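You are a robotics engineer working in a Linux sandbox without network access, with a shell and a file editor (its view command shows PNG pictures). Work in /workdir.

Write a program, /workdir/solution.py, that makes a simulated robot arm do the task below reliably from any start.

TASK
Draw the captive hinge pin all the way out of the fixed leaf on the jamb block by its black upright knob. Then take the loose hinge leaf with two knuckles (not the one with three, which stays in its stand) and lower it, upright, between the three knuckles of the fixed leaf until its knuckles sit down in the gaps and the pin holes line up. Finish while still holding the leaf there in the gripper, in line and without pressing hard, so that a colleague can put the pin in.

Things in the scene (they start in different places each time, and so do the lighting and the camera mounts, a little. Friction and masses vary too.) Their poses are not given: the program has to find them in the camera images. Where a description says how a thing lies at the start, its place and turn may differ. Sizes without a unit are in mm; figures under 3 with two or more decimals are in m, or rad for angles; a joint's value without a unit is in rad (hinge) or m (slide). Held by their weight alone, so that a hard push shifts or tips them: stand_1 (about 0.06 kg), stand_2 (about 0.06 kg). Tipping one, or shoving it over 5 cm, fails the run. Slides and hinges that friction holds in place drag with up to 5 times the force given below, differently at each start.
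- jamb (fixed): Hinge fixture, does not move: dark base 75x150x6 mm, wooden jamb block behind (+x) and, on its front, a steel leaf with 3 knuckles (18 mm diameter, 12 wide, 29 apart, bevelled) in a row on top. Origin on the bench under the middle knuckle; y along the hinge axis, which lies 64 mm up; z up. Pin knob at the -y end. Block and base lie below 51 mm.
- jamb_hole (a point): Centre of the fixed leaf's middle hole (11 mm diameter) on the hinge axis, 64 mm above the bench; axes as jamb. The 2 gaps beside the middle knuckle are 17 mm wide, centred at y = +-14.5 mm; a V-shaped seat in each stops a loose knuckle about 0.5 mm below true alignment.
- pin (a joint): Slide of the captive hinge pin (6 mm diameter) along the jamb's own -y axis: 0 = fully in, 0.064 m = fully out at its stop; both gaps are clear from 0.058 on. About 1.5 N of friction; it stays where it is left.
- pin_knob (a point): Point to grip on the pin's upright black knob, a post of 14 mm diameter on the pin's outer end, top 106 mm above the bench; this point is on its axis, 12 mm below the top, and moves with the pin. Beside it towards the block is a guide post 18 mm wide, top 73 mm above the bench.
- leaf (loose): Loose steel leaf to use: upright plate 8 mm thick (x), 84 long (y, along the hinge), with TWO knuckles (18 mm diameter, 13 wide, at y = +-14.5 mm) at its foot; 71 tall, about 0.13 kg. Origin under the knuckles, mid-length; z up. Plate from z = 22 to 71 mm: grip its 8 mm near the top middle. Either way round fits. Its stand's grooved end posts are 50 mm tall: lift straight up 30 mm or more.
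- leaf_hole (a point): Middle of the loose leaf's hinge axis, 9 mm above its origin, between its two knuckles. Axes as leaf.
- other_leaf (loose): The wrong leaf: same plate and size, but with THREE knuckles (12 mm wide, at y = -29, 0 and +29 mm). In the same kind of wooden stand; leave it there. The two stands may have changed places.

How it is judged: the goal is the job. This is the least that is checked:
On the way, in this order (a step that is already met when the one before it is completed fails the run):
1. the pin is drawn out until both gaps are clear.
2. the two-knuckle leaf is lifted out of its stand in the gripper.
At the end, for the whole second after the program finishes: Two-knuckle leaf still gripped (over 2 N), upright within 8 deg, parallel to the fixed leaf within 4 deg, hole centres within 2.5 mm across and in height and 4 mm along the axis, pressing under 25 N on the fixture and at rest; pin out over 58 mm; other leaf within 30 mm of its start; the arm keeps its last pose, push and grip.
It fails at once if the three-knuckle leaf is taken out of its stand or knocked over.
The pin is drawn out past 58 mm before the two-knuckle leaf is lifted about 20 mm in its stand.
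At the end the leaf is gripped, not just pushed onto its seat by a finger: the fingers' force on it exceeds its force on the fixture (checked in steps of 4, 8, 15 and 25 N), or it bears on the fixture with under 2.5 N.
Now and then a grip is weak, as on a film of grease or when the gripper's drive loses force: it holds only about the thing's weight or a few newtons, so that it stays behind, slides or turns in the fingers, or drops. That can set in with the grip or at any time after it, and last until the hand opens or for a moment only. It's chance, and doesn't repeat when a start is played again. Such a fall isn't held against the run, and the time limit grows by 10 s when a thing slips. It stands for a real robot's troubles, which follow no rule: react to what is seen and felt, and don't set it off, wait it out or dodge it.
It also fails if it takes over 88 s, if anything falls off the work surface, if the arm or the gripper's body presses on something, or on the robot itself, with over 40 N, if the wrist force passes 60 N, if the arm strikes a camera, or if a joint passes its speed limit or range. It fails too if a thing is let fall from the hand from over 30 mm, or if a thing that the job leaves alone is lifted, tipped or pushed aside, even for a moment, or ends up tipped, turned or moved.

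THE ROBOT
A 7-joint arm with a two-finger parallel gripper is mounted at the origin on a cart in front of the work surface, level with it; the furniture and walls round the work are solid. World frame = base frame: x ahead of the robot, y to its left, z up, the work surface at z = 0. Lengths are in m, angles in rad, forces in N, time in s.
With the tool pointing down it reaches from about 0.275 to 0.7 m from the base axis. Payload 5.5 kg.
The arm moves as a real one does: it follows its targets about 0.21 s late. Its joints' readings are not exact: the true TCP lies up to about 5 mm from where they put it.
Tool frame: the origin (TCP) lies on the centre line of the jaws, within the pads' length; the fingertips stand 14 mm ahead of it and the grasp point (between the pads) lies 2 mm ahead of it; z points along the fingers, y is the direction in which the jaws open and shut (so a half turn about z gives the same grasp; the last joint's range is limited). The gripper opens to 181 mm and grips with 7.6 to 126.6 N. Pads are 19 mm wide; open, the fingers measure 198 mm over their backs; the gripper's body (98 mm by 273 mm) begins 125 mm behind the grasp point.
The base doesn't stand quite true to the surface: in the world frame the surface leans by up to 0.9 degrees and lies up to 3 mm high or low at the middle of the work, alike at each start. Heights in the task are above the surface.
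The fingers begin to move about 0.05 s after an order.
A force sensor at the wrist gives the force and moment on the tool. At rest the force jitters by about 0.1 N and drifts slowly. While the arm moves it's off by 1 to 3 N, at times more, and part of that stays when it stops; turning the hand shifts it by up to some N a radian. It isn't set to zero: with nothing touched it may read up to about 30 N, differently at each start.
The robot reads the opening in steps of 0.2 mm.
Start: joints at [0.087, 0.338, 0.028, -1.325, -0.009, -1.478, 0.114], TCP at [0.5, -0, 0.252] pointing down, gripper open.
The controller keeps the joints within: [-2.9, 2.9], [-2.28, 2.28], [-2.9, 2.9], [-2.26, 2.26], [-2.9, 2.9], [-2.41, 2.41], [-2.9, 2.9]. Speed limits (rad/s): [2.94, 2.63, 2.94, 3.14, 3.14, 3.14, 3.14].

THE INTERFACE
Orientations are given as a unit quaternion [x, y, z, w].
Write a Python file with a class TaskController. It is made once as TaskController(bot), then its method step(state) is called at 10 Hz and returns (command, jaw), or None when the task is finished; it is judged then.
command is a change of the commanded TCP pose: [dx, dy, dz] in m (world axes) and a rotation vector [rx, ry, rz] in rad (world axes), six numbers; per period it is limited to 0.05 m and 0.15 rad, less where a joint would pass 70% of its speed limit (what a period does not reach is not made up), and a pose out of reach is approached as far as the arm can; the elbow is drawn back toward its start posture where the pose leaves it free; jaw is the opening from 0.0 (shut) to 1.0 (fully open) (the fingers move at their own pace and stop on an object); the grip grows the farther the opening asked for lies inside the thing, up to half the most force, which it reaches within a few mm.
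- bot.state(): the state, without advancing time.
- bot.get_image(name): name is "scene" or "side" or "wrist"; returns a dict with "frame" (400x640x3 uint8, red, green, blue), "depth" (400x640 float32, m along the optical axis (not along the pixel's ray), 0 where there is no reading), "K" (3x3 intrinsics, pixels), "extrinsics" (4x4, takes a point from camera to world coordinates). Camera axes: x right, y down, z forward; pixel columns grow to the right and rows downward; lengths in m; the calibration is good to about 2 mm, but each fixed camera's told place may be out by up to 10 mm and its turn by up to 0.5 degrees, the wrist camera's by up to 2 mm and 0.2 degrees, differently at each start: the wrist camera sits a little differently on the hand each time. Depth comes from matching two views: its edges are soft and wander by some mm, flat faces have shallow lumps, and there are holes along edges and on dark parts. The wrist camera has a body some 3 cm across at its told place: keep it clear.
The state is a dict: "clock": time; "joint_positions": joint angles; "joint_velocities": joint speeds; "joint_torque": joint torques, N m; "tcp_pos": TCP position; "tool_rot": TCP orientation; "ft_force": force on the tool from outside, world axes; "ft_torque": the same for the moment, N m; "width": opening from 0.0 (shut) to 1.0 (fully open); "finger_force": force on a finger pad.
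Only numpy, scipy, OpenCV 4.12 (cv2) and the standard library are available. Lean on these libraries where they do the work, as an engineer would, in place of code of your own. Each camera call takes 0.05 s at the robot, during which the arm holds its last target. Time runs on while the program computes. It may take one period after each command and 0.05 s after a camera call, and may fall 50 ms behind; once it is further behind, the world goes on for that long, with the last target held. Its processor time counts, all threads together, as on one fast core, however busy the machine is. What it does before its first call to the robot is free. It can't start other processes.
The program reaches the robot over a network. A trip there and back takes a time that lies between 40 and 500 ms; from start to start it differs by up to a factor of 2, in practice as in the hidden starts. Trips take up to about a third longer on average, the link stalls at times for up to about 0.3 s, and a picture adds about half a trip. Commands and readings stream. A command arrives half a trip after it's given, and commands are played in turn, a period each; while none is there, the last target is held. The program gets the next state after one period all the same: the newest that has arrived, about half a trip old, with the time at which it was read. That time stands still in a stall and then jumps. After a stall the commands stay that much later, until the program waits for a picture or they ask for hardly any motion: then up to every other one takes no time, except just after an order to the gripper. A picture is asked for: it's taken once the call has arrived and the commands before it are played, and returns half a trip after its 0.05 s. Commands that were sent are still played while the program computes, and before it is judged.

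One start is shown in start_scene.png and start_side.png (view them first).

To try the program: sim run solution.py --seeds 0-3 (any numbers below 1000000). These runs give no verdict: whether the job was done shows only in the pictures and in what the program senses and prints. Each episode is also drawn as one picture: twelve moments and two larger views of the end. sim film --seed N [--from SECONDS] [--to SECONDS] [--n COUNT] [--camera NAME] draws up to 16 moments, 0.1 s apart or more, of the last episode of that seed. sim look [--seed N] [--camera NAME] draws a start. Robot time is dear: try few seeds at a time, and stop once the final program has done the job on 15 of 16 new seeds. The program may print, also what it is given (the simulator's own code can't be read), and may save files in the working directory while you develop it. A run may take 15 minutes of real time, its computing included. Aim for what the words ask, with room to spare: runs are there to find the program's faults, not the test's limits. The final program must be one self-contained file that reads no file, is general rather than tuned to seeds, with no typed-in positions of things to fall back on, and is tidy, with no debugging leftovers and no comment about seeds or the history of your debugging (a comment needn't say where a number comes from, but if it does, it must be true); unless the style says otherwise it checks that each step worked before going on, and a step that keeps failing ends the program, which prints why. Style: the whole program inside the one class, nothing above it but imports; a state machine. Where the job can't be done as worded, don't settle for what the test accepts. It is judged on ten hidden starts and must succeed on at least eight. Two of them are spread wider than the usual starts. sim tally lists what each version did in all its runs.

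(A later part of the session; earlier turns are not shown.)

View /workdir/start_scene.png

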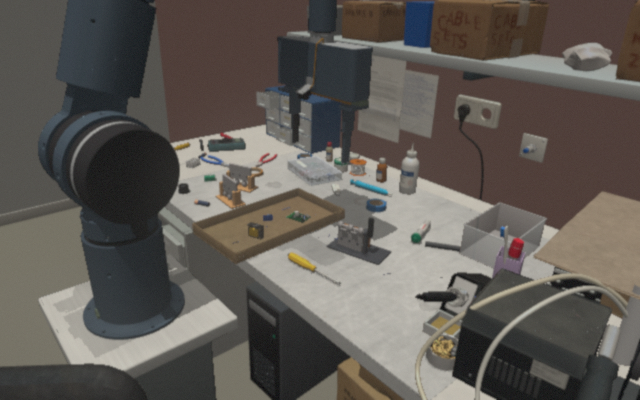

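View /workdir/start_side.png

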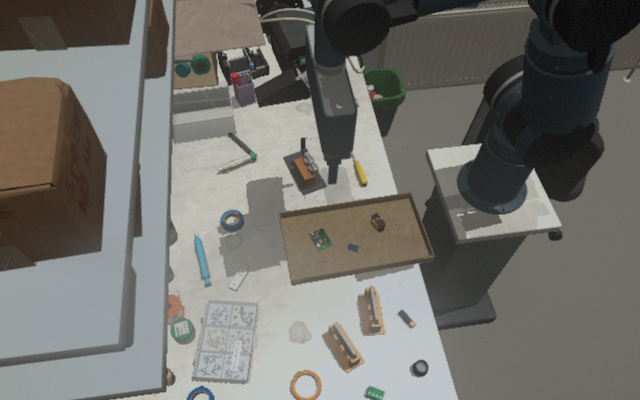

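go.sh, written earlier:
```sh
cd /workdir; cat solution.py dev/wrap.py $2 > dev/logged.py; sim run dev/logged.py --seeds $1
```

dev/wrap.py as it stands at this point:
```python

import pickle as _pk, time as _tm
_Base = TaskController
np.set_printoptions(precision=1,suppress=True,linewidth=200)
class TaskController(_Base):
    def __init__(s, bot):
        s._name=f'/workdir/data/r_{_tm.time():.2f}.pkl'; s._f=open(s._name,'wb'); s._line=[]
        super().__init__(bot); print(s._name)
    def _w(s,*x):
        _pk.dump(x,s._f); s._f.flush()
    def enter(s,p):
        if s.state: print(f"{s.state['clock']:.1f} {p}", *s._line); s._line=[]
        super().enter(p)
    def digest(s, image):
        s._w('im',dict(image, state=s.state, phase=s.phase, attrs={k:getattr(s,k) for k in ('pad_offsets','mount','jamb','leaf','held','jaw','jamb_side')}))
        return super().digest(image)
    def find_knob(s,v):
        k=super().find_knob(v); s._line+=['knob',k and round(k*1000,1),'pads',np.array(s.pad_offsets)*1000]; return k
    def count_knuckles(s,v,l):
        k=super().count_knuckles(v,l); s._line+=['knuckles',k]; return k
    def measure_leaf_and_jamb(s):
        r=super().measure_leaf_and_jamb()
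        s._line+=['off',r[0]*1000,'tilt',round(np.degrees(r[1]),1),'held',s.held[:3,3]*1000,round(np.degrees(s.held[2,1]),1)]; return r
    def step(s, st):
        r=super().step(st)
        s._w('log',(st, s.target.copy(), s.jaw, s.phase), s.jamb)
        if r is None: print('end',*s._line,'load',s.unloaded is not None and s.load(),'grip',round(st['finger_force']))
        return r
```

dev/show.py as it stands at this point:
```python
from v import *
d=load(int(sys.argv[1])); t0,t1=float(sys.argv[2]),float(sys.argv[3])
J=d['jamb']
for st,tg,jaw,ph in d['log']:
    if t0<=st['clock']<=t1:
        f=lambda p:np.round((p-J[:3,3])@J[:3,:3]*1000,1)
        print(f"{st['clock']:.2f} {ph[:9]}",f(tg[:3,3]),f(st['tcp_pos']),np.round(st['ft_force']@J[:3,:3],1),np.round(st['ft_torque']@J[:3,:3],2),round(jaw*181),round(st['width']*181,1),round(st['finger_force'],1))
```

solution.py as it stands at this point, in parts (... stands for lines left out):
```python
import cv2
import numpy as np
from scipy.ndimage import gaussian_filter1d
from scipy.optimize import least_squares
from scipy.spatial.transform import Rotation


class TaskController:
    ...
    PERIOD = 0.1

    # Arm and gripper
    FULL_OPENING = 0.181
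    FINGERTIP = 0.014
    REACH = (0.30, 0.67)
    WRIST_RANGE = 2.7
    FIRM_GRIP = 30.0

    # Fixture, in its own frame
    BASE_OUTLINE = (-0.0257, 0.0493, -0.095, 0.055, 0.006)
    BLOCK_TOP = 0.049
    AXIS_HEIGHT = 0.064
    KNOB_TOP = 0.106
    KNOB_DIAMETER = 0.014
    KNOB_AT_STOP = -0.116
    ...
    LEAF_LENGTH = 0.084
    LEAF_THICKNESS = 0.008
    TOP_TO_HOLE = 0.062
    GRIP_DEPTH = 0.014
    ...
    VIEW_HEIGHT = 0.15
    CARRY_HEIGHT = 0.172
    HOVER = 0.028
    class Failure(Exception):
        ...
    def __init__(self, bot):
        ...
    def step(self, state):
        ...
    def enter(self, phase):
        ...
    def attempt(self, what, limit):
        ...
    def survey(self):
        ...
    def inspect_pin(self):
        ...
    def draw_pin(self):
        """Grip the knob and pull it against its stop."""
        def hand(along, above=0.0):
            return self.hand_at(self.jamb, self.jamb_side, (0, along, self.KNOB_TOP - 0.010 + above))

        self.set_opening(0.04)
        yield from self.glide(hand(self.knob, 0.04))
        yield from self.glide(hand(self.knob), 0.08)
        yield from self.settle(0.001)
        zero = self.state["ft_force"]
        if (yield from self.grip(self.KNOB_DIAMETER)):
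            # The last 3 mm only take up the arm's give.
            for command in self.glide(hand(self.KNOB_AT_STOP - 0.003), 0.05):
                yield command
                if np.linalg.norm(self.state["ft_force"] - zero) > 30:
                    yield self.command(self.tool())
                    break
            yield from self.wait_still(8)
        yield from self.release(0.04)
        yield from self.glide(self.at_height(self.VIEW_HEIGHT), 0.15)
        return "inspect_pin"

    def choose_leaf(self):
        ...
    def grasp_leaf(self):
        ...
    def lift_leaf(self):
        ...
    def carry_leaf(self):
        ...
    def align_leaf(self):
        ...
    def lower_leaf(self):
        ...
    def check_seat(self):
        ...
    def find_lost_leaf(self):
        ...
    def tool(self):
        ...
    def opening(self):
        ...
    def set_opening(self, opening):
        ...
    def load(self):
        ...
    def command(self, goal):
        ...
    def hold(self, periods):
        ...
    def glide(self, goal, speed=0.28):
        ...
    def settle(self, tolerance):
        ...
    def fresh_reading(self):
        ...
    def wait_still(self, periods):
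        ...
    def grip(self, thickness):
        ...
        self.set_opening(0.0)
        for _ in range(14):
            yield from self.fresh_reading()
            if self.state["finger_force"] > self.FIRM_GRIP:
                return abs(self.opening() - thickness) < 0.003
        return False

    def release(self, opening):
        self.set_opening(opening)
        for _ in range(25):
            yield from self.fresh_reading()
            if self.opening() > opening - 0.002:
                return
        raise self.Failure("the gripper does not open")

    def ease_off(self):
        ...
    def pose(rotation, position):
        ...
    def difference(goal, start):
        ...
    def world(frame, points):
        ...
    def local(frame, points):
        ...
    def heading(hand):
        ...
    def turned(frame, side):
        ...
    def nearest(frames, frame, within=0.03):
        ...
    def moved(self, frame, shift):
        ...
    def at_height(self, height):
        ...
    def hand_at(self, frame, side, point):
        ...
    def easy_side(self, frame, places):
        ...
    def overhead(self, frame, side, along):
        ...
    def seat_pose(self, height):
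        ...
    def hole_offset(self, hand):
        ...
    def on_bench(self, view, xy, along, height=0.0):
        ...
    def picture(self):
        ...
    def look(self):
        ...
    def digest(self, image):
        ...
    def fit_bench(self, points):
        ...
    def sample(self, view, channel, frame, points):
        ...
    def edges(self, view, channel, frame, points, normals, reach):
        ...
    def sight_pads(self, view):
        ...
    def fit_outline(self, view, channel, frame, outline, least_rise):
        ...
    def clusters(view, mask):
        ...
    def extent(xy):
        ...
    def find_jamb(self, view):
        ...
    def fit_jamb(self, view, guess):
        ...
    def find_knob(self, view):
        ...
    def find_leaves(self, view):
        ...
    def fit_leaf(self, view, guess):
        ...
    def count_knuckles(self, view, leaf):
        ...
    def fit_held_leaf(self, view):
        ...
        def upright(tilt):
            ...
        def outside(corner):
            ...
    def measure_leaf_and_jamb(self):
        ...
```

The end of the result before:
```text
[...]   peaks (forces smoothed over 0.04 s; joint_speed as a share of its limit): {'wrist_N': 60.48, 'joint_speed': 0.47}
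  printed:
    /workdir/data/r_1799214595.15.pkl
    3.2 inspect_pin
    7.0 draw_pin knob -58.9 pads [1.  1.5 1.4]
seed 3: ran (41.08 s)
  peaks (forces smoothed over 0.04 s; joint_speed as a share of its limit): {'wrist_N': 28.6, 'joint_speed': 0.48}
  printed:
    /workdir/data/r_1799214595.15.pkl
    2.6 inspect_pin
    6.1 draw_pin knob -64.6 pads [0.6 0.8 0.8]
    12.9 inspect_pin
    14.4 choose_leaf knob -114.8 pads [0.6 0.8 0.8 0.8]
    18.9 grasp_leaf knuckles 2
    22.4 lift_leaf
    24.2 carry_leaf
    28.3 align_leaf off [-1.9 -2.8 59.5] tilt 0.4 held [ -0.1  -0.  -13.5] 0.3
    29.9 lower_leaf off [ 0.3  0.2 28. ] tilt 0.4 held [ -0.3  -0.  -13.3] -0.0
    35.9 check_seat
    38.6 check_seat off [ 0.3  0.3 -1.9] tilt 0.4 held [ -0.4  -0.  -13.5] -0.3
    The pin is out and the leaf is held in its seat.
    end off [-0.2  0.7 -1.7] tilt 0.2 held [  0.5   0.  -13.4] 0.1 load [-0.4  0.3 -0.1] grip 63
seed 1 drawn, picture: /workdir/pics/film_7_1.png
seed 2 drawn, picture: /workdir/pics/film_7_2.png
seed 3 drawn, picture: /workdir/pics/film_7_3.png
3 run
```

```bash
cd /workdir; rm data/r_*; sed -i "s|r_{_tm.time():.2f}.pkl|r_{_tm.time():.0f}_{__import__(\"os\").urandom(2).hex()}.pkl|" dev/wrap.py; sed -i 's/d=load(int(sys.argv\[1\]))/d=load(-1 if sys.argv[1]=="-1" else sys.argv[1])/' dev/show.py; sh dev/go.sh 2; python3 dev/show.py -1 7 99 | head -90
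```

View /workdir/pics/film_7_2.png

```text
seed 2: stopped at 12.15 s: the force at the wrist passed 60 N (12.15 s)
  peaks (forces smoothed over 0.04 s; joint_speed as a share of its limit): {'wrist_N': 60.48, 'joint_speed': 0.47}
  printed:
    /workdir/data/r_1799214669_e710.pkl
    3.2 inspect_pin
    7.0 draw_pin knob -58.9 pads [1.  1.5 1.4]
seed 2 drawn, picture: /workdir/pics/film_8_2.png
1 run
7.11 draw_pin [  -3.6 -112.2  146. ] [  -3.8 -125.5  149. ] [-0.7 -0.1 -8.8] [0.   0.14 0.  ] 40 109.9 0.0
7.22 draw_pin [ -2.7 -99.2 143.6] [  -3.8 -125.5  149. ] [-0.7  0.1 -9. ] [ 0.    0.14 -0.  ] 40 109.9 0.0
7.32 draw_pin [ -1.8 -85.1 140.9] [  -3.8 -125.5  149. ] [-1.1 -0.2 -9. ] [0.01 0.14 0.  ] 40 109.9 0.0
7.42 draw_pin [ -0.9 -72.1 138.5] [  -3.8 -125.5  149. ] [-0.6  0.  -9.1] [-0.    0.13 -0.  ] 40 109.9 0.0
7.52 draw_pin [ -0.2 -62.6 136.7] [  -3.7 -125.5  149. ] [-0.8  0.1 -9.1] [ 0.    0.15 -0.  ] 40 106.5 0.0
7.62 draw_pin [ -0.  -58.9 136. ] [  -3.1 -125.8  149. ] [-0.9 -0.8 -8.7] [-0.04  0.19 -0.01] 40 88.0 0.0
7.72 draw_pin [ -0.  -58.9 134.3] [  -2.2 -122.8  147.6] [-0.4 -1.6 -9.3] [-0.13  0.13 -0.01] 40 66.6 0.0
7.82 draw_pin [ -0.  -58.9 129.7] [  -2.7 -112.8  144.7] [-1.5 -1.2 -8.6] [-0.05  0.16 -0.01] 40 46.1 0.0
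7.91 draw_pin [ -0.  -58.9 123.3] [  -1.8 -100.5  143.1] [-1.5 -1.2 -8.6] [ 0.    0.15 -0.  ] 40 41.0 0.0
8.02 draw_pin [  0.  -58.9 116. ] [  0.1 -85.5 141.2] [-0.6 -0.2 -8.2] [ 0.03  0.13 -0.01] 40 40.1 0.0
8.11 draw_pin [  0.  -58.9 108.7] [  1.  -74.2 139.3] [ 0.4  0.4 -7.7] [0.06 0.14 0.  ] 40 40.1 0.0
8.22 draw_pin [  0.  -58.9 102.2] [  1.6 -64.1 137.4] [-0.8  0.1 -9. ] [ 0.09  0.14 -0.  ] 40 40.1 0.0
8.31 draw_pin [  0.  -58.9  97.7] [  1.8 -59.7 136.3] [-0.7  0.8 -9.1] [0.1  0.12 0.01] 40 40.1 0.0
8.42 draw_pin [  0.  -58.9  96. ] [  1.6 -59.1 134.5] [-0.3 -0.3 -8.8] [ 0.04  0.15 -0.  ] 40 40.1 0.0
8.51 draw_pin [  0.  -58.9  96. ] [  1.7 -59.7 132.4] [-0.6 -0.6 -8.6] [0.01 0.15 0.  ] 40 40.1 0.0
8.62 draw_pin [  0.  -58.9  96. ] [  1.7 -60.  127.1] [-0.7 -0.6 -9. ] [ 0.02  0.14 -0.  ] 40 40.1 0.0
8.71 draw_pin [  0.  -58.9  96. ] [  1.1 -60.1 120. ] [-0.2 -0.2 -9.5] [ 0.03  0.15 -0.  ] 40 40.1 0.0
8.81 draw_pin [  0.  -58.9  96. ] [  0.3 -60.1 111.9] [-0.2 -0.7 -8.8] [0.03 0.15 0.  ] 40 40.1 0.0
8.92 draw_pin [  0.  -58.9  96. ] [ -0.2 -60.3 104.6] [-0.7 -0.3 -9.5] [ 0.03  0.14 -0.01] 40 40.1 0.0
9.02 draw_pin [  0.  -58.9  96. ] [ -0.3 -60.  100.2] [-1.  -0.4 -9.1] [ 0.02  0.14 -0.  ] 40 40.1 0.0
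9.12 draw_pin [  0.  -58.9  96. ] [ -0.1 -59.6  97.9] [-0.6 -0.1 -8.7] [0.01 0.14 0.  ] 40 40.1 0.0
9.22 draw_pin [  0.  -58.9  96. ] [  0.3 -59.4  97.2] [-0.5 -0.2 -9.2] [ 0.03  0.14 -0.01] 40 40.1 0.0
9.32 draw_pin [  0.  -58.9  96. ] [  0.4 -59.2  97. ] [-0.7 -0.4 -8.9] [ 0.04  0.14 -0.01] 40 40.1 0.0
9.42 draw_pin [  0.  -58.9  96. ] [  0.5 -59.1  96.8] [-0.8 -0.4 -8.9] [ 0.02  0.14 -0.02] 21 40.1 0.0
9.52 draw_pin [  0.  -58.9  96. ] [  0.4 -59.1  96.7] [-0.8 -0.4 -8.8] [ 0.03  0.13 -0.01] 19 40.1 0.0
9.62 draw_pin [  0.  -58.9  96. ] [  0.3 -59.   96.5] [-0.7 -0.4 -8.9] [ 0.01  0.13 -0.02] 18 40.1 0.0
9.72 draw_pin [  0.  -58.9  96. ] [  0.3 -59.   96.5] [-0.5 -0.3 -8.5] [ 0.03  0.14 -0.01] 16 40.1 0.0
9.82 draw_pin [  0.  -58.9  96. ] [  0.3 -58.9  96.5] [-0.8 -0.3 -9. ] [ 0.02  0.14 -0.01] 15 40.1 0.0
9.92 draw_pin [  0.  -58.9  96. ] [  0.3 -58.9  96.4] [-0.6 -0.5 -8.8] [ 0.03  0.14 -0.01] 14 37.6 0.0
10.00 draw_pin [  0.  -58.9  96. ] [  0.3 -58.9  96.4] [-0.7 -0.3 -8.7] [ 0.01  0.14 -0.01] 13 24.8 0.0
10.12 draw_pin [  0.  -58.9  96. ] [  0.2 -58.9  96.4] [-0.5 -0.4 -8.9] [ 0.02  0.13 -0.01] 12 18.7 0.0
10.21 draw_pin [  0.  -58.9  96. ] [  0.2 -58.9  96.4] [-0.7 -0.4 -8.9] [ 0.02  0.14 -0.  ] 0 17.1 0.0
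10.32 draw_pin [  0.  -58.9  96. ] [  0.2 -58.9  96.4] [-0.6 -0.3 -9.1] [ 0.02  0.14 -0.  ] 0 15.7 0.0
10.41 draw_pin [  0.  -58.9  96. ] [  0.2 -58.9  96.4] [-0.7 -0.2 -8.6] [ 0.02  0.13 -0.01] 0 14.6 0.0
10.51 draw_pin [  0.  -58.9  96. ] [  0.2 -58.9  96.4] [-0.1 -0.4 -8.7] [ 0.    0.05 -0.01] 0 13.7 11.5
10.62 draw_pin [  0.  -59.4  96. ] [  0.2 -58.9  96.4] [ 0.5 -0.8 -8.9] [-0.08 -0.17 -0.01] 0 13.4 49.8
10.72 draw_pin [  0.  -60.8  96. ] [  0.2 -58.9  96.4] [ 0.9 -0.7 -9. ] [-0.11 -0.27 -0.01] 0 13.2 63.3
10.81 draw_pin [ -0. -63.  96.] [  0.2 -58.9  96.4] [ 1.1 -0.6 -8.7] [-0.13 -0.35 -0.01] 0 13.2 63.3
10.92 draw_pin [  0.  -65.8  96. ] [  0.2 -58.9  96.4] [ 1.4 -1.1 -8.5] [-0.14 -0.43 -0.  ] 0 13.2 63.3
11.02 draw_pin [  0.  -69.2  96. ] [  0.2 -58.9  96.4] [ 1.6 -1.  -8.3] [-0.14 -0.5  -0.01] 0 13.2 63.3
11.12 draw_pin [ -0.  -73.1  96. ] [  0.2 -58.9  96.4] [ 1.8 -0.9 -8. ] [-0.12 -0.56 -0.01] 0 13.2 63.3
11.22 draw_pin [  0.  -77.4  96. ] [  0.2 -58.9  96.4] [ 2.1 -0.4 -5.6] [-0.05 -0.64 -0.01] 0 13.2 63.3
11.32 draw_pin [  0.  -81.9  96. ] [  0.2 -58.9  96.3] [2.8 0.4 2.6] [ 0.22 -0.81 -0.04] 0 13.2 63.3
11.41 draw_pin [ -0.  -86.6  96. ] [  0.2 -58.9  96.2] [ 3.7  1.6 15. ] [ 0.61 -1.03 -0.07] 0 13.2 63.3
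11.52 draw_pin [  0.1 -59.5  96. ] [  0.1 -59.5  96. ] [ 9.8  5.9 34. ] [ 1.73 -2.71 -0.12] 0 13.2 63.3
11.62 draw_pin [  0.1 -59.5  96. ] [  0.1 -61.9  96. ] [ 3.7  6.2 30.7] [ 1.71 -0.93 -0.11] 0 13.2 63.3
11.72 draw_pin [  0.1 -59.5  96. ] [  0.3 -65.3  96. ] [-5.1  6.3 41.8] [ 1.72  1.63 -0.11] 0 13.2 63.3
11.82 draw_pin [  0.1 -59.5  96. ] [  0.2 -69.2  96. ] [-3.9  5.7 39.8] [ 1.71  1.29 -0.09] 0 13.2 63.3
11.91 draw_pin [  0.1 -59.5  96. ] [  0.2 -73.1  96. ] [-3.8  6.1 39.6] [ 1.71  1.23 -0.09] 0 13.2 63.3
```

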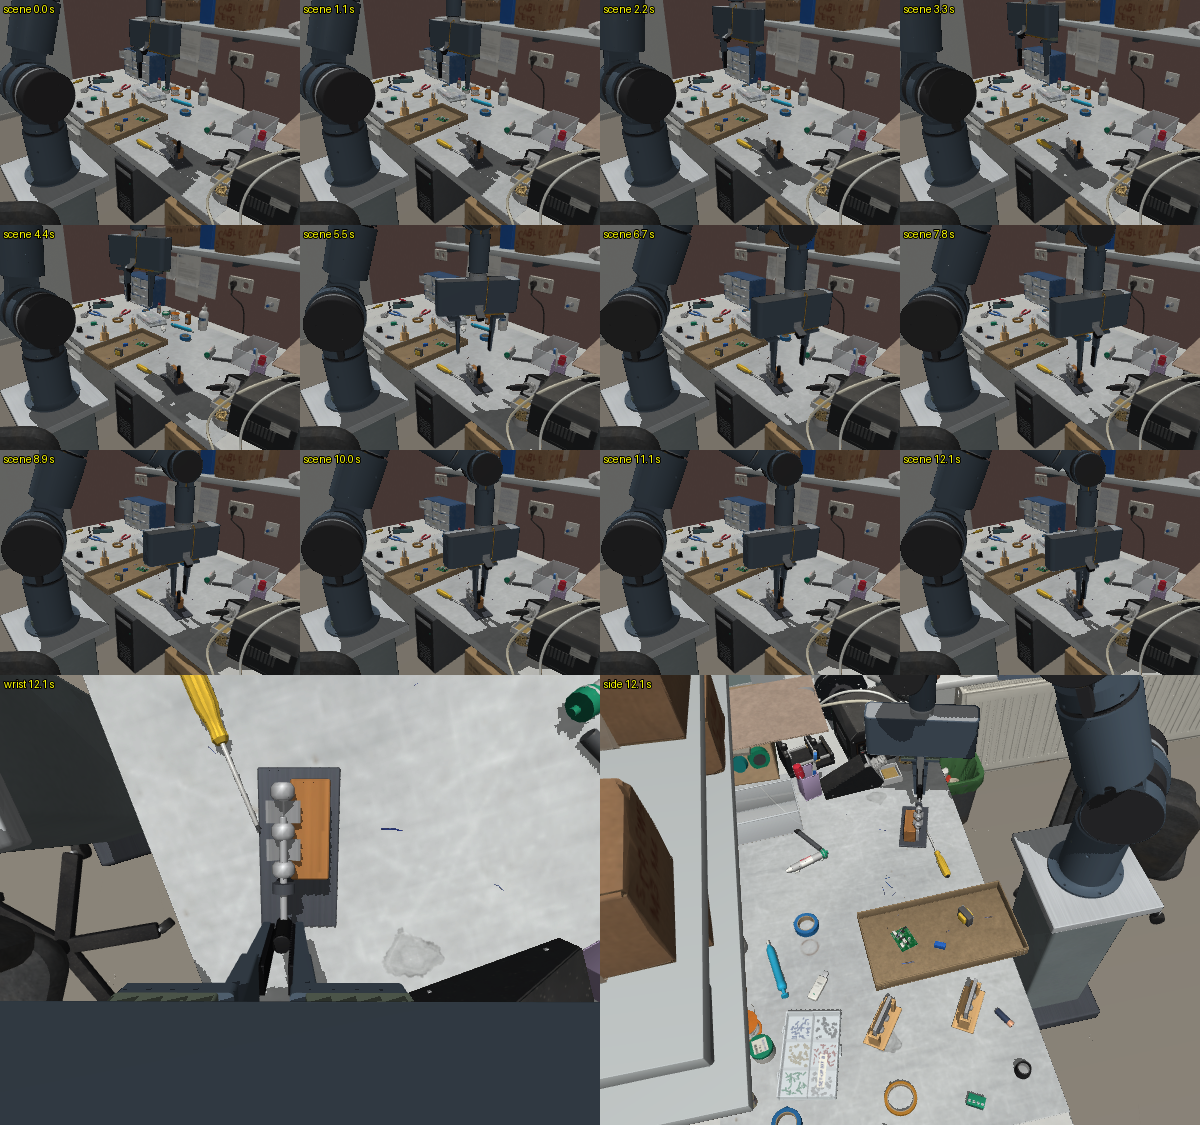

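```bash
cd /workdir; python3 - <<'E'
s=open('solution.py').read()
a=s.index("        if (yield from self.grip(self.KNOB_DIAMETER)):");b=s.index("        yield from self.release(0.04)")
s=s[:a]+"""        # A light grip lets the pads slide on the knob before the arm's path errors load the wrist.
        if (yield from self.pinch(self.KNOB_DIAMETER, 10 + 3 * self.tries["get the pin out"])):
            # The last 3 mm only take up the arm's give.
            for command in chain(self.glide(hand(self.KNOB_AT_STOP - 0.003), 0.035), self.wait_still(10)):
                yield command
                if np.linalg.norm(self.state["ft_force"] - zero) > 35:
                    break
"""+s[b:]
s=s.replace("import cv2\n","from itertools import chain\n\nimport cv2\n",1)
s=s.replace('''    def release(''','''    def pinch(self, thickness, force):
        """Close on a thing with about this force; true if it is between the pads."""
        for gap in (0.007, 0.005, 0.0035, 0.002, 0.001, 0.0):
            self.set_opening(thickness + gap)
            yield np.zeros(6)
        squeeze = 0.0008
        for _ in range(4):
            self.set_opening(thickness - squeeze)
            for _ in range(8):
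                yield from self.fresh_reading()
            lack = force - self.state["finger_force"]
            if abs(lack) < 4:
                return True
            squeeze += lack / self.GRIP_STIFFNESS
        return self.state["finger_force"] > 3

    def release(''')
s=s.replace("    FIRM_GRIP = 30.0\n","    FIRM_GRIP = 30.0\n    GRIP_STIFFNESS = 20000.0\n")
open('solution.py','w').write(s)
E
sh dev/go.sh 2; python3 dev/show.py -1 9 99 > log.txt; grep draw log.txt | awk 'NR%2'; grep -E "lower|check" log.txt | head -130
```

```text
seed 2: ran (73.82 s)
  peaks (forces smoothed over 0.04 s; joint_speed as a share of its limit): {'wrist_N': 25.47, 'joint_speed': 0.47}
  printed:
    /workdir/data/r_1799214721_9c60.pkl
    3.2 inspect_pin
    7.0 draw_pin knob -58.9 pads [1.  1.5 1.4]
    16.5 inspect_pin
    18.3 choose_leaf knob -114.4 pads [1.  1.5 1.4 1.4]
    23.1 grasp_leaf knuckles 2
    27.0 lift_leaf
    29.0 carry_leaf
    33.4 align_leaf off [-1.8 -2.3 59.4] tilt 0.3 held [  0.6   0.  -13.3] -0.4
    35.4 lower_leaf off [ 0.4  0.3 28.4] tilt 0.6 held [  0.9   0.  -13.6] 0.2
    45.3 check_seat
    46.9 align_leaf off [ 0.2  0.9 -1.9] tilt 0.3 held [  0.8   0.  -13.5] -0.0
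    48.3 lower_leaf off [-0.2 -1.  28.1] tilt 0.2 held [  1.    0.  -13.4] 0.1
    57.8 check_seat
    59.3 align_leaf off [ 0.   0.4 -2. ] tilt 0.6 held [  0.9   0.  -13.2] -0.4
    61.0 lower_leaf off [ 0.  -0.8 28.5] tilt 0.5 held [  0.9   0.  -13.5] 0.1
    70.5 check_seat
    The pin is out and the leaf is held in its seat.
    end off [ 0.  -0.2 -1.6] tilt 0.2 held [  1.    0.  -13.7] 0.3 load [0.3 0.1 0.5] grip 63
seed 2 drawn, picture: /workdir/pics/film_9_2.png
1 run
9.02 draw_pin [ -0.6 -61.1  96. ] [ -0.9 -62.2 100.2] [-1.  -0.4 -9.1] [ 0.02  0.14 -0.  ] 40 40.1 0.0
9.22 draw_pin [ -0.6 -61.1  96. ] [ -0.3 -61.5  97.2] [-0.5 -0.3 -9.2] [ 0.03  0.14 -0.01] 40 40.1 0.0
9.42 draw_pin [ -0.6 -61.1  96. ] [ -0.1 -61.3  96.9] [-0.8 -0.5 -8.9] [ 0.02  0.14 -0.02] 21 40.1 0.0
9.62 draw_pin [ -0.6 -61.1  96. ] [ -0.3 -61.2  96.6] [-0.7 -0.4 -8.9] [ 0.01  0.13 -0.02] 18 40.1 0.0
9.82 draw_pin [ -0.6 -61.1  96. ] [ -0.3 -61.1  96.5] [-0.8 -0.3 -9. ] [ 0.02  0.14 -0.01] 15 40.1 0.0
10.00 draw_pin [ -0.6 -61.1  96. ] [ -0.3 -61.1  96.4] [-0.7 -0.3 -8.7] [ 0.01  0.14 -0.01] 13 24.8 0.0
10.21 draw_pin [ -0.6 -61.1  96. ] [ -0.4 -61.1  96.4] [-0.8 -0.5 -8.9] [ 0.02  0.14 -0.  ] 13 17.1 0.0
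10.41 draw_pin [ -0.6 -61.1  96. ] [ -0.4 -61.1  96.4] [-0.7 -0.2 -8.6] [ 0.02  0.13 -0.01] 13 14.6 0.0
10.62 draw_pin [ -0.6 -61.1  96. ] [ -0.4 -61.1  96.4] [ 0.  -0.7 -8.7] [-0.05 -0.04 -0.01] 13 13.7 19.4
10.81 draw_pin [ -0.6 -61.1  96. ] [ -0.4 -61.   96.4] [ 0.4 -0.5 -8.5] [-0.07 -0.17 -0.01] 14 13.7 19.5
11.02 draw_pin [ -0.6 -61.1  96. ] [ -0.4 -61.   96.4] [ 0.9 -0.9 -8. ] [-0.09 -0.3  -0.01] 14 13.7 19.5
11.22 draw_pin [ -0.6 -61.1  96. ] [ -0.4 -61.   96.4] [ 1.3 -0.7 -7.7] [-0.12 -0.41 -0.  ] 14 13.7 19.5
11.41 draw_pin [ -0.6 -61.1  96. ] [ -0.4 -61.   96.4] [ 1.6 -0.9 -6.9] [-0.11 -0.49 -0.  ] 14 13.7 10.8
11.62 draw_pin [ -0.6 -61.4  96. ] [ -0.4 -61.   96.4] [ 2.1 -0.8 -6.5] [-0.13 -0.57 -0.01] 14 13.7 10.8
11.82 draw_pin [ -0.6 -63.3  96. ] [ -0.5 -61.   96.4] [ 2.4 -1.1 -5.8] [-0.14 -0.69 -0.01] 14 13.7 10.8
12.01 draw_pin [ -0.6 -66.9  96. ] [ -0.5 -61.   96.4] [ 2.7 -1.1 -5.2] [-0.15 -0.76 -0.01] 14 13.7 10.8
12.22 draw_pin [ -0.6 -71.8  96. ] [ -0.5 -61.   96.3] [ 3.2 -0.9 -3.5] [-0.09 -0.87 -0.  ] 14 13.7 10.8
12.42 draw_pin [ -0.6 -77.7  96.1] [ -0.5 -61.1  96.2] [4.2 0.4 7.2] [ 0.21 -1.15 -0.03] 14 13.7 10.8
12.62 draw_pin [ -0.6 -84.3  96.1] [ -0.6 -61.2  95.8] [11.8  5.3 14.1] [ 1.56 -3.31 -0.01] 14 13.7 11.3
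12.82 draw_pin [ -0.6 -91.1  96.1] [ -0.5 -64.9  95.4] [ 3.6  6.1 12.9] [ 1.68 -1.06 -0.02] 14 13.7 10.8
13.02 draw_pin [ -0.6 -98.   96.1] [ -0.5 -70.5  95. ] [ 0.5  6.  12.8] [ 1.7  -0.12 -0.01] 14 13.7 10.8
13.22 draw_pin [  -0.6 -104.5   96.1] [ -0.5 -76.8  95. ] [ 0.6  5.8 10.4] [ 1.67 -0.13 -0.01] 14 13.7 10.8
13.41 draw_pin [  -0.6 -110.4   96.1] [ -0.6 -83.5  95.1] [1.4 5.8 8.6] [ 1.68 -0.37 -0.01] 14 13.7 10.8
13.62 draw_pin [  -0.6 -115.3   96.1] [ -0.6 -91.1  95.1] [3.1 5.6 6.9] [ 1.67 -0.73  0.02] 14 13.7 10.8
13.82 draw_pin [  -0.6 -118.9   96.1] [ -0.7 -98.3  95.1] [4.5 5.6 3.8] [ 1.68 -1.18  0.02] 14 13.7 10.8
14.00 draw_pin [  -0.6 -120.9   96.2] [  -0.8 -104.5   95.1] [5.9 5.5 0.9] [ 1.68 -1.67  0.03] 14 13.7 10.9
14.21 draw_pin [  -0.6 -121.2   96.2] [  -0.8 -110.9   95.2] [ 8.   5.7 -2.5] [ 1.66 -2.26  0.04] 14 13.7 11.0
14.42 draw_pin [  -0.6 -121.2   96.2] [  -0.8 -115.2   95.2] [ 7.4  6.  -0.3] [ 1.66 -1.98  0.05] 14 13.7 10.9
14.61 draw_pin [  -0.6 -121.2   96.2] [  -0.9 -117.9   95.2] [7.  6.  0.7] [ 1.64 -1.89  0.06] 14 13.7 10.9
14.81 draw_pin [  -0.6 -121.2   96.2] [  -0.9 -119.    95.1] [6.5 5.9 1.1] [ 1.64 -1.79  0.06] 14 13.7 10.9
15.02 draw_pin [  -0.6 -121.2   96.2] [  -0.8 -119.1   95.1] [5.8 5.5 3.9] [ 1.56 -1.62  0.05] 14 13.7 10.9
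15.21 draw_pin [  -0.6 -121.2   96.2] [  -0.8 -119.1   95.1] [5.4 5.2 7.9] [ 1.41 -1.43  0.06] 40 13.7 10.9
15.42 draw_pin [  -0.6 -121.2   96.2] [  -0.8 -119.1   95. ] [ 4.5  4.4 10.9] [ 1.27 -1.23  0.04] 40 13.7 10.8
15.61 draw_pin [  -0.6 -121.2   96.2] [  -0.8 -119.1   95. ] [ 2.8  4.2 13.3] [ 1.2  -0.79  0.06] 40 13.7 10.8
15.82 draw_pin [  -0.6 -121.2   96.2] [  -1.8 -119.1   94.8] [-0.5  0.5 -8.8] [ 0.04  0.13 -0.01] 40 33.3 0.0
16.02 draw_pin [  -0.6 -121.2  109.8] [  -1.8 -119.7   95. ] [-0.4 -0.4 -8.5] [ 0.02  0.13 -0.  ] 40 39.9 0.0
16.21 draw_pin [  -0.5 -121.2  135.1] [  -0.9 -120.8   95.7] [-0.4 -0.1 -9. ] [ 0.01  0.14 -0.  ] 40 40.1 0.0
16.42 draw_pin [  -0.5 -121.3  148.7] [  -0.8 -121.    95.8] [-0.5 -0.1 -8.8] [ 0.01  0.13 -0.01] 40 40.1 0.0
34.76 lower_lea [  0.3  -0.6 139.9] [  0.7  -0.6 141.4] [ -1.   -0.1 -10.7] [0.02 0.14 0.  ] 0 7.7 63.3
35.53 lower_lea [  0.2  -0.6 137.5] [  0.5   0.1 140.7] [ -1.   -0.  -10.5] [ 0.03  0.15 -0.01] 0 7.7 63.3
35.63 lower_lea [  0.2  -0.5 134.7] [  0.4  -0.3 140.7] [ -0.7  -0.2 -10.7] [ 0.02  0.14 -0.01] 0 7.7 63.3
35.73 lower_lea [  0.2  -0.5 132.4] [  0.3  -0.5 140.7] [ -0.5  -0.3 -10.8] [ 0.03  0.15 -0.  ] 0 7.7 63.3
35.83 lower_lea [  0.2  -0.4 131.4] [  0.3  -0.6 140.7] [ -0.4  -0.2 -10.6] [0.03 0.14 0.01] 0 7.7 63.3
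35.93 lower_lea [  0.2  -0.4 130.6] [  0.3  -0.6 140.7] [ -0.4  -0.1 -10.6] [ 0.04  0.13 -0.  ] 0 7.7 63.3
36.02 lower_lea [  0.2  -0.4 129.8] [  0.3  -0.9 140.5] [ -0.5   0.3 -10.1] [0.05 0.15 0.01] 0 7.7 63.3
36.13 lower_lea [  0.2  -0.4 129. ] [  0.7  -1.3 140. ] [ -0.9   0.2 -10.7] [0.04 0.15 0.  ] 0 7.7 63.3
36.23 lower_lea [  0.2  -0.4 128.2] [  1.   -2.1 139. ] [ -0.6   0.1 -10.6] [ 0.04  0.14 -0.02] 0 7.7 63.3
36.33 lower_lea [  0.2  -0.4 127.4] [  1.3  -2.2 137.8] [ -0.8   0.  -10.2] [ 0.02  0.14 -0.  ] 0 7.7 63.3
36.42 lower_lea [  0.2  -0.4 126.6] [  1.2  -1.7 136. ] [ -0.8  -0.3 -11.1] [0.02 0.14 0.  ] 0 7.7 63.3
36.53 lower_lea [  0.2  -0.4 125.8] [  0.8  -1.2 133.5] [ -0.3  -0.3 -10.2] [0.02 0.14 0.  ] 0 7.7 63.3
36.63 lower_lea [  0.2  -0.4 125. ] [  0.6  -0.9 131.7] [ -0.6  -0.4 -10.8] [ 0.01  0.15 -0.01] 0 7.7 63.3
36.73 lower_lea [  0.2  -0.4 124.2] [  0.5  -0.7 130.7] [ -0.8  -0.3 -10.5] [-0.    0.14 -0.01] 0 7.7 63.3
36.83 lower_lea [  0.2  -0.4 123.4] [  0.5  -0.5 129.7] [ -0.4  -0.1 -10.7] [ 0.01  0.14 -0.01] 0 7.7 63.3
36.93 lower_lea [  0.2  -0.4 122.6] [  0.5  -0.5 128.9] [ -0.7  -0.2 -10.5] [ 0.01  0.15 -0.02] 0 7.7 63.3
37.02 lower_lea [  0.2  -0.4 121.8] [  0.5  -0.4 128.1] [ -0.6   0.  -10.4] [ 0.01  0.14 -0.  ] 0 7.7 63.3
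37.13 lower_lea [  0.2  -0.4 121. ] [  0.5  -0.4 127.2] [ -0.2   0.1 -10.3] [0.01 0.14 0.  ] 0 7.7 63.3
37.23 lower_lea [  0.2  -0.4 120.2] [  0.5  -0.4 126.5] [ -0.5  -0.2 -10.7] [-0.    0.14  0.01] 0 7.7 63.3
37.33 lower_lea [  0.2  -0.4 119.4] [  0.5  -0.4 125.7] [ -0.5   0.1 -10.3] [ 0.02  0.13 -0.01] 0 7.7 63.3
37.43 lower_lea [  0.2  -0.4 118.6] [  0.5  -0.4 124.8] [ -1.   -0.1 -10.5] [0.01 0.14 0.  ] 0 7.7 63.3
37.53 lower_lea [  0.2  -0.4 117.8] [  0.5  -0.4 124. ] [ -0.9  -0.3 -10.4] [ 0.01  0.14 -0.01] 0 7.7 63.3
37.63 lower_lea [  0.2  -0.4 117. ] [  0.5  -0.4 123.2] [ -0.6  -0.2 -10.1] [ 0.01  0.14 -0.  ] 0 7.7 63.3
37.73 lower_lea [  0.2  -0.4 116.2] [  0.5  -0.4 122.5] [ -0.9  -0.3 -10.8] [ 0.    0.15 -0.01] 0 7.7 63.3
37.83 lower_lea [  0.2  -0.4 115.4] [  0.5  -0.4 121.6] [ -0.4  -0.1 -10.3] [ 0.    0.14 -0.01] 0 7.7 63.3
37.93 lower_lea [  0.2  -0.4 115.1] [  0.5  -0.4 120.8] [ -0.7  -0.2 -10.2] [ 0.01  0.14 -0.  ] 0 7.7 63.3
38.03 lower_lea [  0.2  -0.4 114.8] [  0.5  -0.4 120. ] [ -0.7  -0.5 -10.4] [0.   0.15 0.01] 0 7.7 63.3
38.12 lower_lea [  0.2  -0.4 114.5] [  0.5  -0.4 119.3] [ -0.5  -0.4 -10.6] [ 0.01  0.14 -0.02] 0 7.7 63.3
38.23 lower_lea [  0.2  -0.4 114.2] [  0.5  -0.5 118.4] [ -0.6  -0.8 -10.4] [ 0.    0.14 -0.01] 0 7.7 63.3
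38.33 lower_lea [  0.2  -0.4 113.9] [  0.5  -0.5 117.6] [ -0.8  -0.3 -10.3] [-0.    0.15 -0.  ] 0 7.7 63.3
38.43 lower_lea [  0.2  -0.4 113.6] [  0.5  -0.5 116.8] [ -0.5  -0.4 -10.6] [ 0.01  0.14 -0.01] 0 7.7 63.3
38.53 lower_lea [  0.2  -0.4 113.3] [  0.4  -0.5 116.2] [ -0.7  -0.3 -10.7] [ 0.01  0.15 -0.  ] 0 7.7 63.3
38.63 lower_lea [  0.2  -0.4 113. ] [  0.4  -0.5 115.7] [ -0.6  -0.1 -10.4] [ 0.01  0.13 -0.  ] 0 7.7 63.3
38.73 lower_lea [  0.2  -0.4 112.7] [  0.5  -0.5 115.4] [ -0.9  -0.  -10.4] [0.01 0.14 0.  ] 0 7.7 63.3
38.83 lower_lea [  0.2  -0.4 112.4] [  0.5  -0.5 115.1] [ -0.4  -0.1 -10.8] [0.01 0.14 0.01] 0 7.7 63.3
38.92 lower_lea [  0.2  -0.4 112.1] [  0.5  -0.2 114.8] [ -0.6  -0.1 -10.6] [ 0.04  0.14 -0.  ] 0 7.7 63.3
39.03 lower_lea [  0.2  -0.4 111.8] [  0.5  -0.2 114.4] [ -0.6  -0.1 -10.6] [0.01 0.15 0.01] 0 7.7 63.3
39.13 lower_lea [  0.2  -0.4 111.5] [  0.5  -0.2 114.1] [ -0.5  -0.  -10.6] [0.01 0.16 0.  ] 0 7.7 63.3
39.23 lower_lea [  0.2  -0.4 111.2] [  0.5  -0.2 113.8] [ -0.8  -0.1 -10.6] [ 0.    0.14 -0.01] 0 7.7 63.3
39.33 lower_lea [  0.2  -0.4 110.9] [  0.5  -0.2 113.5] [ -0.6  -0.5 -10.8] [ 0.02  0.14 -0.  ] 0 7.7 63.3
39.43 lower_lea [  0.2  -0.4 110.6] [  0.5  -0.2 113.2] [ -0.5   0.  -10.6] [-0.01  0.15  0.  ] 0 7.7 63.3
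39.52 lower_lea [  0.2  -0.4 110.3] [  0.5  -0.2 112.9] [ -0.8  -0.4 -10.6] [ 0.    0.15 -0.01] 0 7.7 63.3
39.63 lower_lea [  0.2  -0.4 110. ] [  0.5  -0.2 112.6] [ -0.5  -0.2 -10.8] [ 0.    0.15 -0.01] 0 7.7 63.3
39.73 lower_lea [  0.2  -0.4 109.7] [  0.5  -0.2 112.3] [ -0.5  -0.2 -10.7] [0.02 0.14 0.  ] 0 7.7 63.3
39.83 lower_lea [  0.2  -0.4 109.7] [  0.5  -0.2 112. ] [ -0.6  -0.1 -10.7] [-0.    0.15 -0.01] 0 7.7 63.3
39.93 lower_lea [  0.2  -0.4 109.7] [  0.5  -0.2 111.7] [ -0.8  -0.2 -10.7] [-0.    0.15 -0.02] 0 7.7 63.3
40.03 lower_lea [  0.2  -0.4 109.7] [  0.4  -0.2 111.4] [-1.6 -0.4 -9.6] [ 0.    0.39 -0.01] 0 7.7 63.3
40.12 lower_lea [  0.2  -0.4 109.7] [  0.2  -0.2 111.1] [-2.4 -0.2 -8.2] [-0.    0.69 -0.02] 0 7.7 63.3
40.23 lower_lea [  0.2  -0.4 109.7] [  0.1  -0.2 110.8] [-3.7 -0.1 -4.3] [ 0.08  1.12 -0.02] 0 7.7 63.3
40.33 lower_lea [  0.2  -0.4 109.7] [  0.1  -0.2 110.7] [-4.9  0.6  2.5] [ 0.28  1.54 -0.02] 0 7.7 63.3
40.38 lower_lea [  0.2  -0.4 109.7] [  0.1  -0.2 110.7] [-5.2  0.9  3.9] [ 0.32  1.67 -0.01] 0 7.7 63.3
40.53 lower_lea [  0.1  -0.3 110.6] [  0.1  -0.3 110.6] [-5.7  1.2  6.8] [ 0.44  1.83 -0.  ] 0 7.7 63.3
40.63 lower_lea [  0.1  -0.3 110.6] [  0.1  -0.3 110.6] [-5.7  1.2  7.5] [ 0.51  1.86 -0.  ] 0 7.7 63.3
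40.73 lower_lea [  0.1  -0.3 110.6] [  0.1  -0.3 110.6] [-5.7  1.7  7.9] [0.56 1.88 0.  ] 0 7.7 63.3
40.83 lower_lea [  0.1  -0.3 110.6] [  0.1  -0.3 110.6] [-5.9  1.6  8.2] [0.61 1.87 0.  ] 0 7.7 63.3
40.92 lower_lea [  0.1  -0.3 110.6] [  0.1  -0.3 110.6] [-5.9  1.9  8.4] [0.63 1.87 0.  ] 0 7.7 63.3
41.03 lower_lea [  0.1  -0.3 110.6] [  0.1  -0.3 110.6] [-6.   1.9  8.4] [0.69 1.86 0.01] 0 7.7 63.3
41.12 lower_lea [  0.1  -0.3 110.6] [  0.1  -0.3 110.6] [-5.8  2.2  8.4] [0.68 1.87 0.01] 0 7.7 63.3
41.23 lower_lea [  0.1  -0.3 110.6] [  0.1  -0.3 110.6] [-5.9  2.   8.4] [0.68 1.87 0.  ] 0 7.7 63.3
41.33 lower_lea [  0.1  -0.3 110.6] [  0.1  -0.3 110.6] [-5.9  2.   8.3] [0.67 1.87 0.01] 0 7.7 63.3
41.43 lower_lea [  0.   -0.2 111.1] [  0.1  -0.3 110.6] [-5.6  2.1  8.6] [0.68 1.87 0.02] 0 7.7 63.3
41.53 lower_lea [  0.   -0.2 111.1] [  0.1  -0.3 110.6] [-5.8  2.   8.4] [0.69 1.86 0.01] 0 7.7 63.3
41.62 lower_lea [  0.   -0.2 111.1] [  0.1  -0.3 110.6] [-5.8  2.1  8.5] [0.67 1.87 0.01] 0 7.7 63.3
41.73 lower_lea [  0.   -0.2 111.1] [  0.1  -0.3 110.6] [-5.9  2.3  8.5] [ 0.68  1.88 -0.  ] 0 7.7 63.3
41.83 lower_lea [  0.   -0.2 111.1] [  0.1  -0.3 110.6] [-6.   2.1  8.4] [ 0.68  1.85 -0.  ] 0 7.7 63.3
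41.93 lower_lea [  0.   -0.2 111.1] [  0.1  -0.3 110.6] [-5.9  2.2  8.4] [ 0.68  1.87 -0.  ] 0 7.7 63.3
42.02 lower_lea [  0.   -0.2 111.1] [  0.1  -0.3 110.6] [-6.   2.   8.4] [0.67 1.86 0.  ] 0 7.7 63.3
42.13 lower_lea [  0.   -0.2 111.1] [  0.1  -0.3 110.6] [-5.9  2.2  8.5] [0.67 1.87 0.02] 0 7.7 63.3
42.23 lower_lea [  0.   -0.2 111.1] [  0.1  -0.3 110.6] [-6.1  1.9  8.4] [ 0.65  1.88 -0.  ] 0 7.7 63.3
42.33 lower_lea [  0.   -0.2 111.1] [  0.2  -0.1 110.6] [-7.4 -2.   8.7] [-0.64  2.28  0.02] 0 7.7 63.4
42.43 lower_lea [  0.   -0.2 111.1] [  0.2  -0.1 110.6] [-7.1 -2.3  8.9] [-0.66  2.28  0.02] 0 7.7 63.4
42.53 lower_lea [ -0.1  -0.2 111.6] [  0.2  -0.1 110.6] [-7.1 -2.2  8.7] [-0.66  2.27  0.01] 0 7.7 63.4
42.62 lower_lea [ -0.1  -0.2 111.6] [  0.2  -0.1 110.6] [-7.3 -2.4  8.5] [-0.65  2.28  0.01] 0 7.7 63.4
42.73 lower_lea [ -0.1  -0.2 111.6] [  0.2  -0.1 110.6] [-7.2 -2.3  8.7] [-0.66  2.27  0.02] 0 7.7 63.4
42.83 lower_lea [ -0.1  -0.2 111.6] [  0.2  -0.1 110.6] [-7.2 -2.1  8.7] [-0.66  2.28  0.01] 0 7.7 63.4
42.93 lower_lea [ -0.1  -0.2 111.6] [  0.2  -0.1 110.6] [-7.4 -2.5  8.4] [-0.66  2.28  0.02] 0 7.7 63.4
43.03 lower_lea [ -0.1  -0.2 111.6] [  0.2  -0.1 110.6] [-7.3 -2.4  8.5] [-0.65  2.29  0.01] 0 7.7 63.4
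43.13 lower_lea [ -0.1  -0.2 111.6] [  0.2  -0.1 110.6] [-7.1 -2.2  8.8] [-0.66  2.29  0.01] 0 7.7 63.4
43.23 lower_lea [ -0.1  -0.2 111.6] [  0.2  -0.1 110.6] [-7.1 -2.3  8.7] [-0.66  2.28  0.01] 0 7.7 63.4
43.33 lower_lea [ -0.1  -0.2 111.6] [  0.2  -0.1 110.6] [-7.2 -2.3  8.5] [-0.65  2.27  0.01] 0 7.7 63.4
43.42 lower_lea [ -0.3  -0.3 112.1] [  0.2  -0.1 110.6] [-7.1 -2.2  8.4] [-0.65  2.27  0.02] 0 7.7 63.4
43.53 lower_lea [ -0.3  -0.3 112.1] [  0.2  -0.1 110.6] [-7.  -2.3  8.5] [-0.67  2.29  0.01] 0 7.7 63.4
43.63 lower_lea [ -0.3  -0.3 112.1] [  0.2  -0.1 110.6] [-7.1 -2.4  8.7] [-0.65  2.28  0.02] 0 7.7 63.4
43.73 lower_lea [ -0.3  -0.3 112.1] [  0.2  -0.1 110.6] [-7.3 -2.3  8.6] [-0.66  2.28  0.01] 0 7.7 63.4
43.83 lower_lea [ -0.3  -0.3 112.1] [  0.2  -0.1 110.6] [-7.2 -2.2  8.7] [-0.65  2.28  0.01] 0 7.7 63.4
43.93 lower_lea [ -0.3  -0.3 112.1] [  0.2  -0.1 110.6] [-7.3 -2.5  8.6] [-0.67  2.28  0.01] 0 7.7 63.4
44.03 lower_lea [ -0.3  -0.3 112.1] [  0.2  -0.1 110.6] [-7.  -1.2  9.2] [-0.3   2.23  0.01] 0 7.7 63.4
44.12 lower_lea [ -0.3  -0.3 112.1] [  0.2  -0.2 110.6] [-6.6  0.7  9.6] [0.29 2.15 0.03] 0 7.7 63.4
44.23 lower_lea [ -0.3  -0.3 112.1] [  0.2  -0.2 110.6] [-6.7  0.9  9.7] [0.34 2.15 0.01] 0 7.7 63.4
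44.33 lower_lea [ -0.4  -0.3 112.5] [  0.2  -0.2 110.6] [-6.6  1.   9.5] [0.33 2.15 0.02] 0 7.7 63.4
44.43 lower_lea [ -0.4  -0.3 112.5] [  0.2  -0.2 110.6] [-6.8  0.9  9.5] [0.34 2.15 0.02] 0 7.7 63.4
44.52 lower_lea [ -0.4  -0.3 112.5] [  0.2  -0.2 110.6] [-6.6  0.8  9.6] [0.34 2.14 0.01] 0 7.7 63.4
44.63 lower_lea [ -0.4  -0.3 112.5] [  0.2  -0.2 110.6] [-6.6  1.1  9.6] [0.34 2.15 0.02] 0 7.7 63.4
44.73 lower_lea [ -0.4  -0.3 112.5] [  0.2  -0.2 110.6] [-6.9  1.   9.6] [0.33 2.15 0.02] 0 7.7 63.4
44.83 lower_lea [ -0.4  -0.3 112.5] [  0.2  -0.2 110.6] [-6.8  1.1  9.5] [0.33 2.15 0.01] 0 7.7 63.4
44.93 lower_lea [ -0.4  -0.3 112.5] [  0.2  -0.2 110.6] [-6.8  0.8  9.4] [0.34 2.15 0.02] 0 7.7 63.4
45.02 lower_lea [ -0.4  -0.3 112.5] [  0.2  -0.2 110.6] [-6.7  1.1  9.3] [0.33 2.15 0.03] 0 7.7 63.4
45.12 lower_lea [ -0.4  -0.3 112.5] [  0.2  -0.2 110.6] [-6.8  0.9  9.6] [0.34 2.14 0.  ] 0 7.7 63.4
45.23 lower_lea [ -0.6  -0.2 113. ] [  0.2  -0.2 110.6] [-6.8  0.8  9.8] [0.34 2.15 0.01] 0 7.7 63.4
45.33 check_sea [ -0.6  -0.2 114. ] [  0.2  -0.2 110.6] [-6.9  1.   9.6] [0.33 2.16 0.02] 0 7.7 63.4
46.10 check_sea [ -0.6  -0.2 116.6] [  0.1  -0.2 110.6] [-5.2  0.8  8.2] [0.21 1.52 0.03] 0 7.7 63.3
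46.20 check_sea [ -0.6  -0.2 120.3] [  0.1  -0.2 110.6] [-4.7  0.6  8.2] [0.21 1.53 0.03] 0 7.7 63.3
46.29 check_sea [ -0.6  -0.2 124.7] [  0.1  -0.2 110.6] [-4.9  0.6  8.2] [0.2  1.52 0.02] 0 7.7 63.3
46.39 check_sea [ -0.6  -0.2 129.4] [  0.1  -0.2 110.6] [-4.8  0.6  8.4] [0.21 1.53 0.01] 0 7.7 63.3
46.49 check_sea [ -0.6  -0.2 133.8] [  0.   -0.2 110.6] [-3.5  0.3  7.4] [0.11 1.05 0.02] 0 7.7 63.3
46.59 check_sea [ -0.6  -0.2 137.5] [ -0.1  -0.2 110.6] [-0.9 -0.5  5.4] [-0.05  0.29  0.01] 0 7.7 63.3
46.69 check_sea [ -0.6  -0.2 140.1] [ -0.4  -0.  110.7] [ 5.  -3.1 -1.8] [-0.97 -1.63  0.02] 0 7.7 63.3
46.79 check_sea [ -0.6  -0.2 141. ] [ -1.4   0.6 111.5] [ 9.2 -5.9 -6. ] [-1.74 -3.08  0.  ] 0 7.7 63.4
47.60 lower_lea [  0.   -0.8 139.5] [ -0.3  -1.  140.2] [ -0.8  -0.3 -10.7] [ 0.01  0.15 -0.  ] 0 7.7 63.3
48.38 lower_lea [  0.   -0.8 137.4] [  0.1  -1.  140.7] [ -0.6  -0.1 -10.7] [ 0.01  0.15 -0.  ] 0 7.7 63.3
48.48 lower_lea [  0.1  -0.9 134.7] [  0.2  -1.  140.7] [ -0.5  -0.2 -10.9] [ 0.02  0.15 -0.01] 0 7.7 63.3
48.57 lower_lea [  0.1  -0.9 132.6] [  0.3  -0.9 141. ] [ -0.4  -0.2 -10.7] [0.02 0.15 0.01] 0 7.7 63.3
48.67 lower_lea [  0.1  -0.9 131.6] [  0.3  -0.9 141.1] [ -0.5  -0.1 -10.9] [0.02 0.14 0.01] 0 7.7 63.3
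48.77 lower_lea [  0.1  -0.9 130.8] [  0.4  -0.6 141.1] [ -0.6   0.2 -10.8] [ 0.02  0.14 -0.  ] 0 7.7 63.3
48.88 lower_lea [  0.1  -0.9 130. ] [  0.5  -0.5 141.1] [ -0.8  -0.2 -10.7] [ 0.01  0.14 -0.  ] 0 7.7 63.3
48.98 lower_lea [  0.1  -0.9 129.2] [  0.5  -0.5 141.1] [ -0.6  -0.2 -11. ] [ 0.01  0.14 -0.  ] 0 7.7 63.3
49.07 lower_lea [  0.1  -0.9 128.4] [  2.2  -0.7 141.1] [ -1.3  -0.2 -10.9] [ 0.02  0.17 -0.01] 0 7.7 63.3
49.17 lower_lea [  0.1  -0.9 127.6] [  4.8  -1.  140.3] [-0.1  0.  -9.8] [ 0.01  0.08 -0.  ] 0 7.7 63.3
49.27 lower_lea [  0.1  -0.9 126.8] [  3.1  -0.9 136.9] [ -0.7  -0.1 -10.3] [ 0.02  0.18 -0.  ] 0 7.7 63.3
49.38 lower_lea [  0.1  -0.9 126. ] [  1.7  -0.8 134. ] [ -0.6  -0.1 -10.8] [ 0.02  0.17 -0.01] 0 7.7 63.3
49.48 lower_lea [  0.1  -0.9 125.2] [  1.3  -0.8 132.2] [ -0.7  -0.4 -11.1] [ 0.02  0.16 -0.01] 0 7.7 63.3
49.58 lower_lea [  0.1  -0.9 124.4] [  1.1  -0.8 131.1] [ -0.3   0.1 -10.4] [ 0.02  0.15 -0.  ] 0 7.7 63.3
49.67 lower_lea [  0.1  -0.9 123.6] [  1.   -0.2 130.1] [ -0.6   0.1 -10.6] [ 0.02  0.14 -0.  ] 0 7.7 63.3
49.77 lower_lea [  0.1  -0.9 122.8] [  0.9   0.  129.2] [ -0.6   0.1 -10.5] [0.01 0.14 0.  ] 0 7.7 63.3
49.87 lower_lea [  0.1  -0.9 122. ] [  0.8   0.  128.3] [ -0.5   0.1 -10.6] [ 0.02  0.14 -0.01] 0 7.7 63.3
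49.97 lower_lea [  0.1  -0.9 121.2] [  0.7  -0.2 127.5] [ -0.4  -0.4 -10.4] [ 0.    0.13 -0.01] 0 7.7 63.3
50.07 lower_lea [  0.1  -0.9 120.4] [  0.7  -0.3 126.6] [ -0.5  -0.5 -10.7] [ 0.01  0.15 -0.01] 0 7.7 63.3
50.17 lower_lea [  0.1  -0.9 119.6] [  0.6  -0.3 125.7] [ -0.6  -0.2 -10.8] [0.01 0.14 0.  ] 0 7.7 63.3
50.27 lower_lea [  0.1  -0.9 118.8] [  0.6  -0.3 125. ] [ -0.8  -0.3 -10.5] [ 0.01  0.14 -0.  ] 0 7.7 63.3
50.37 lower_lea [  0.1  -0.9 118. ] [  0.7  -0.3 124.2] [ -0.8  -0.1 -10.5] [-0.    0.14 -0.  ] 0 7.7 63.3
```

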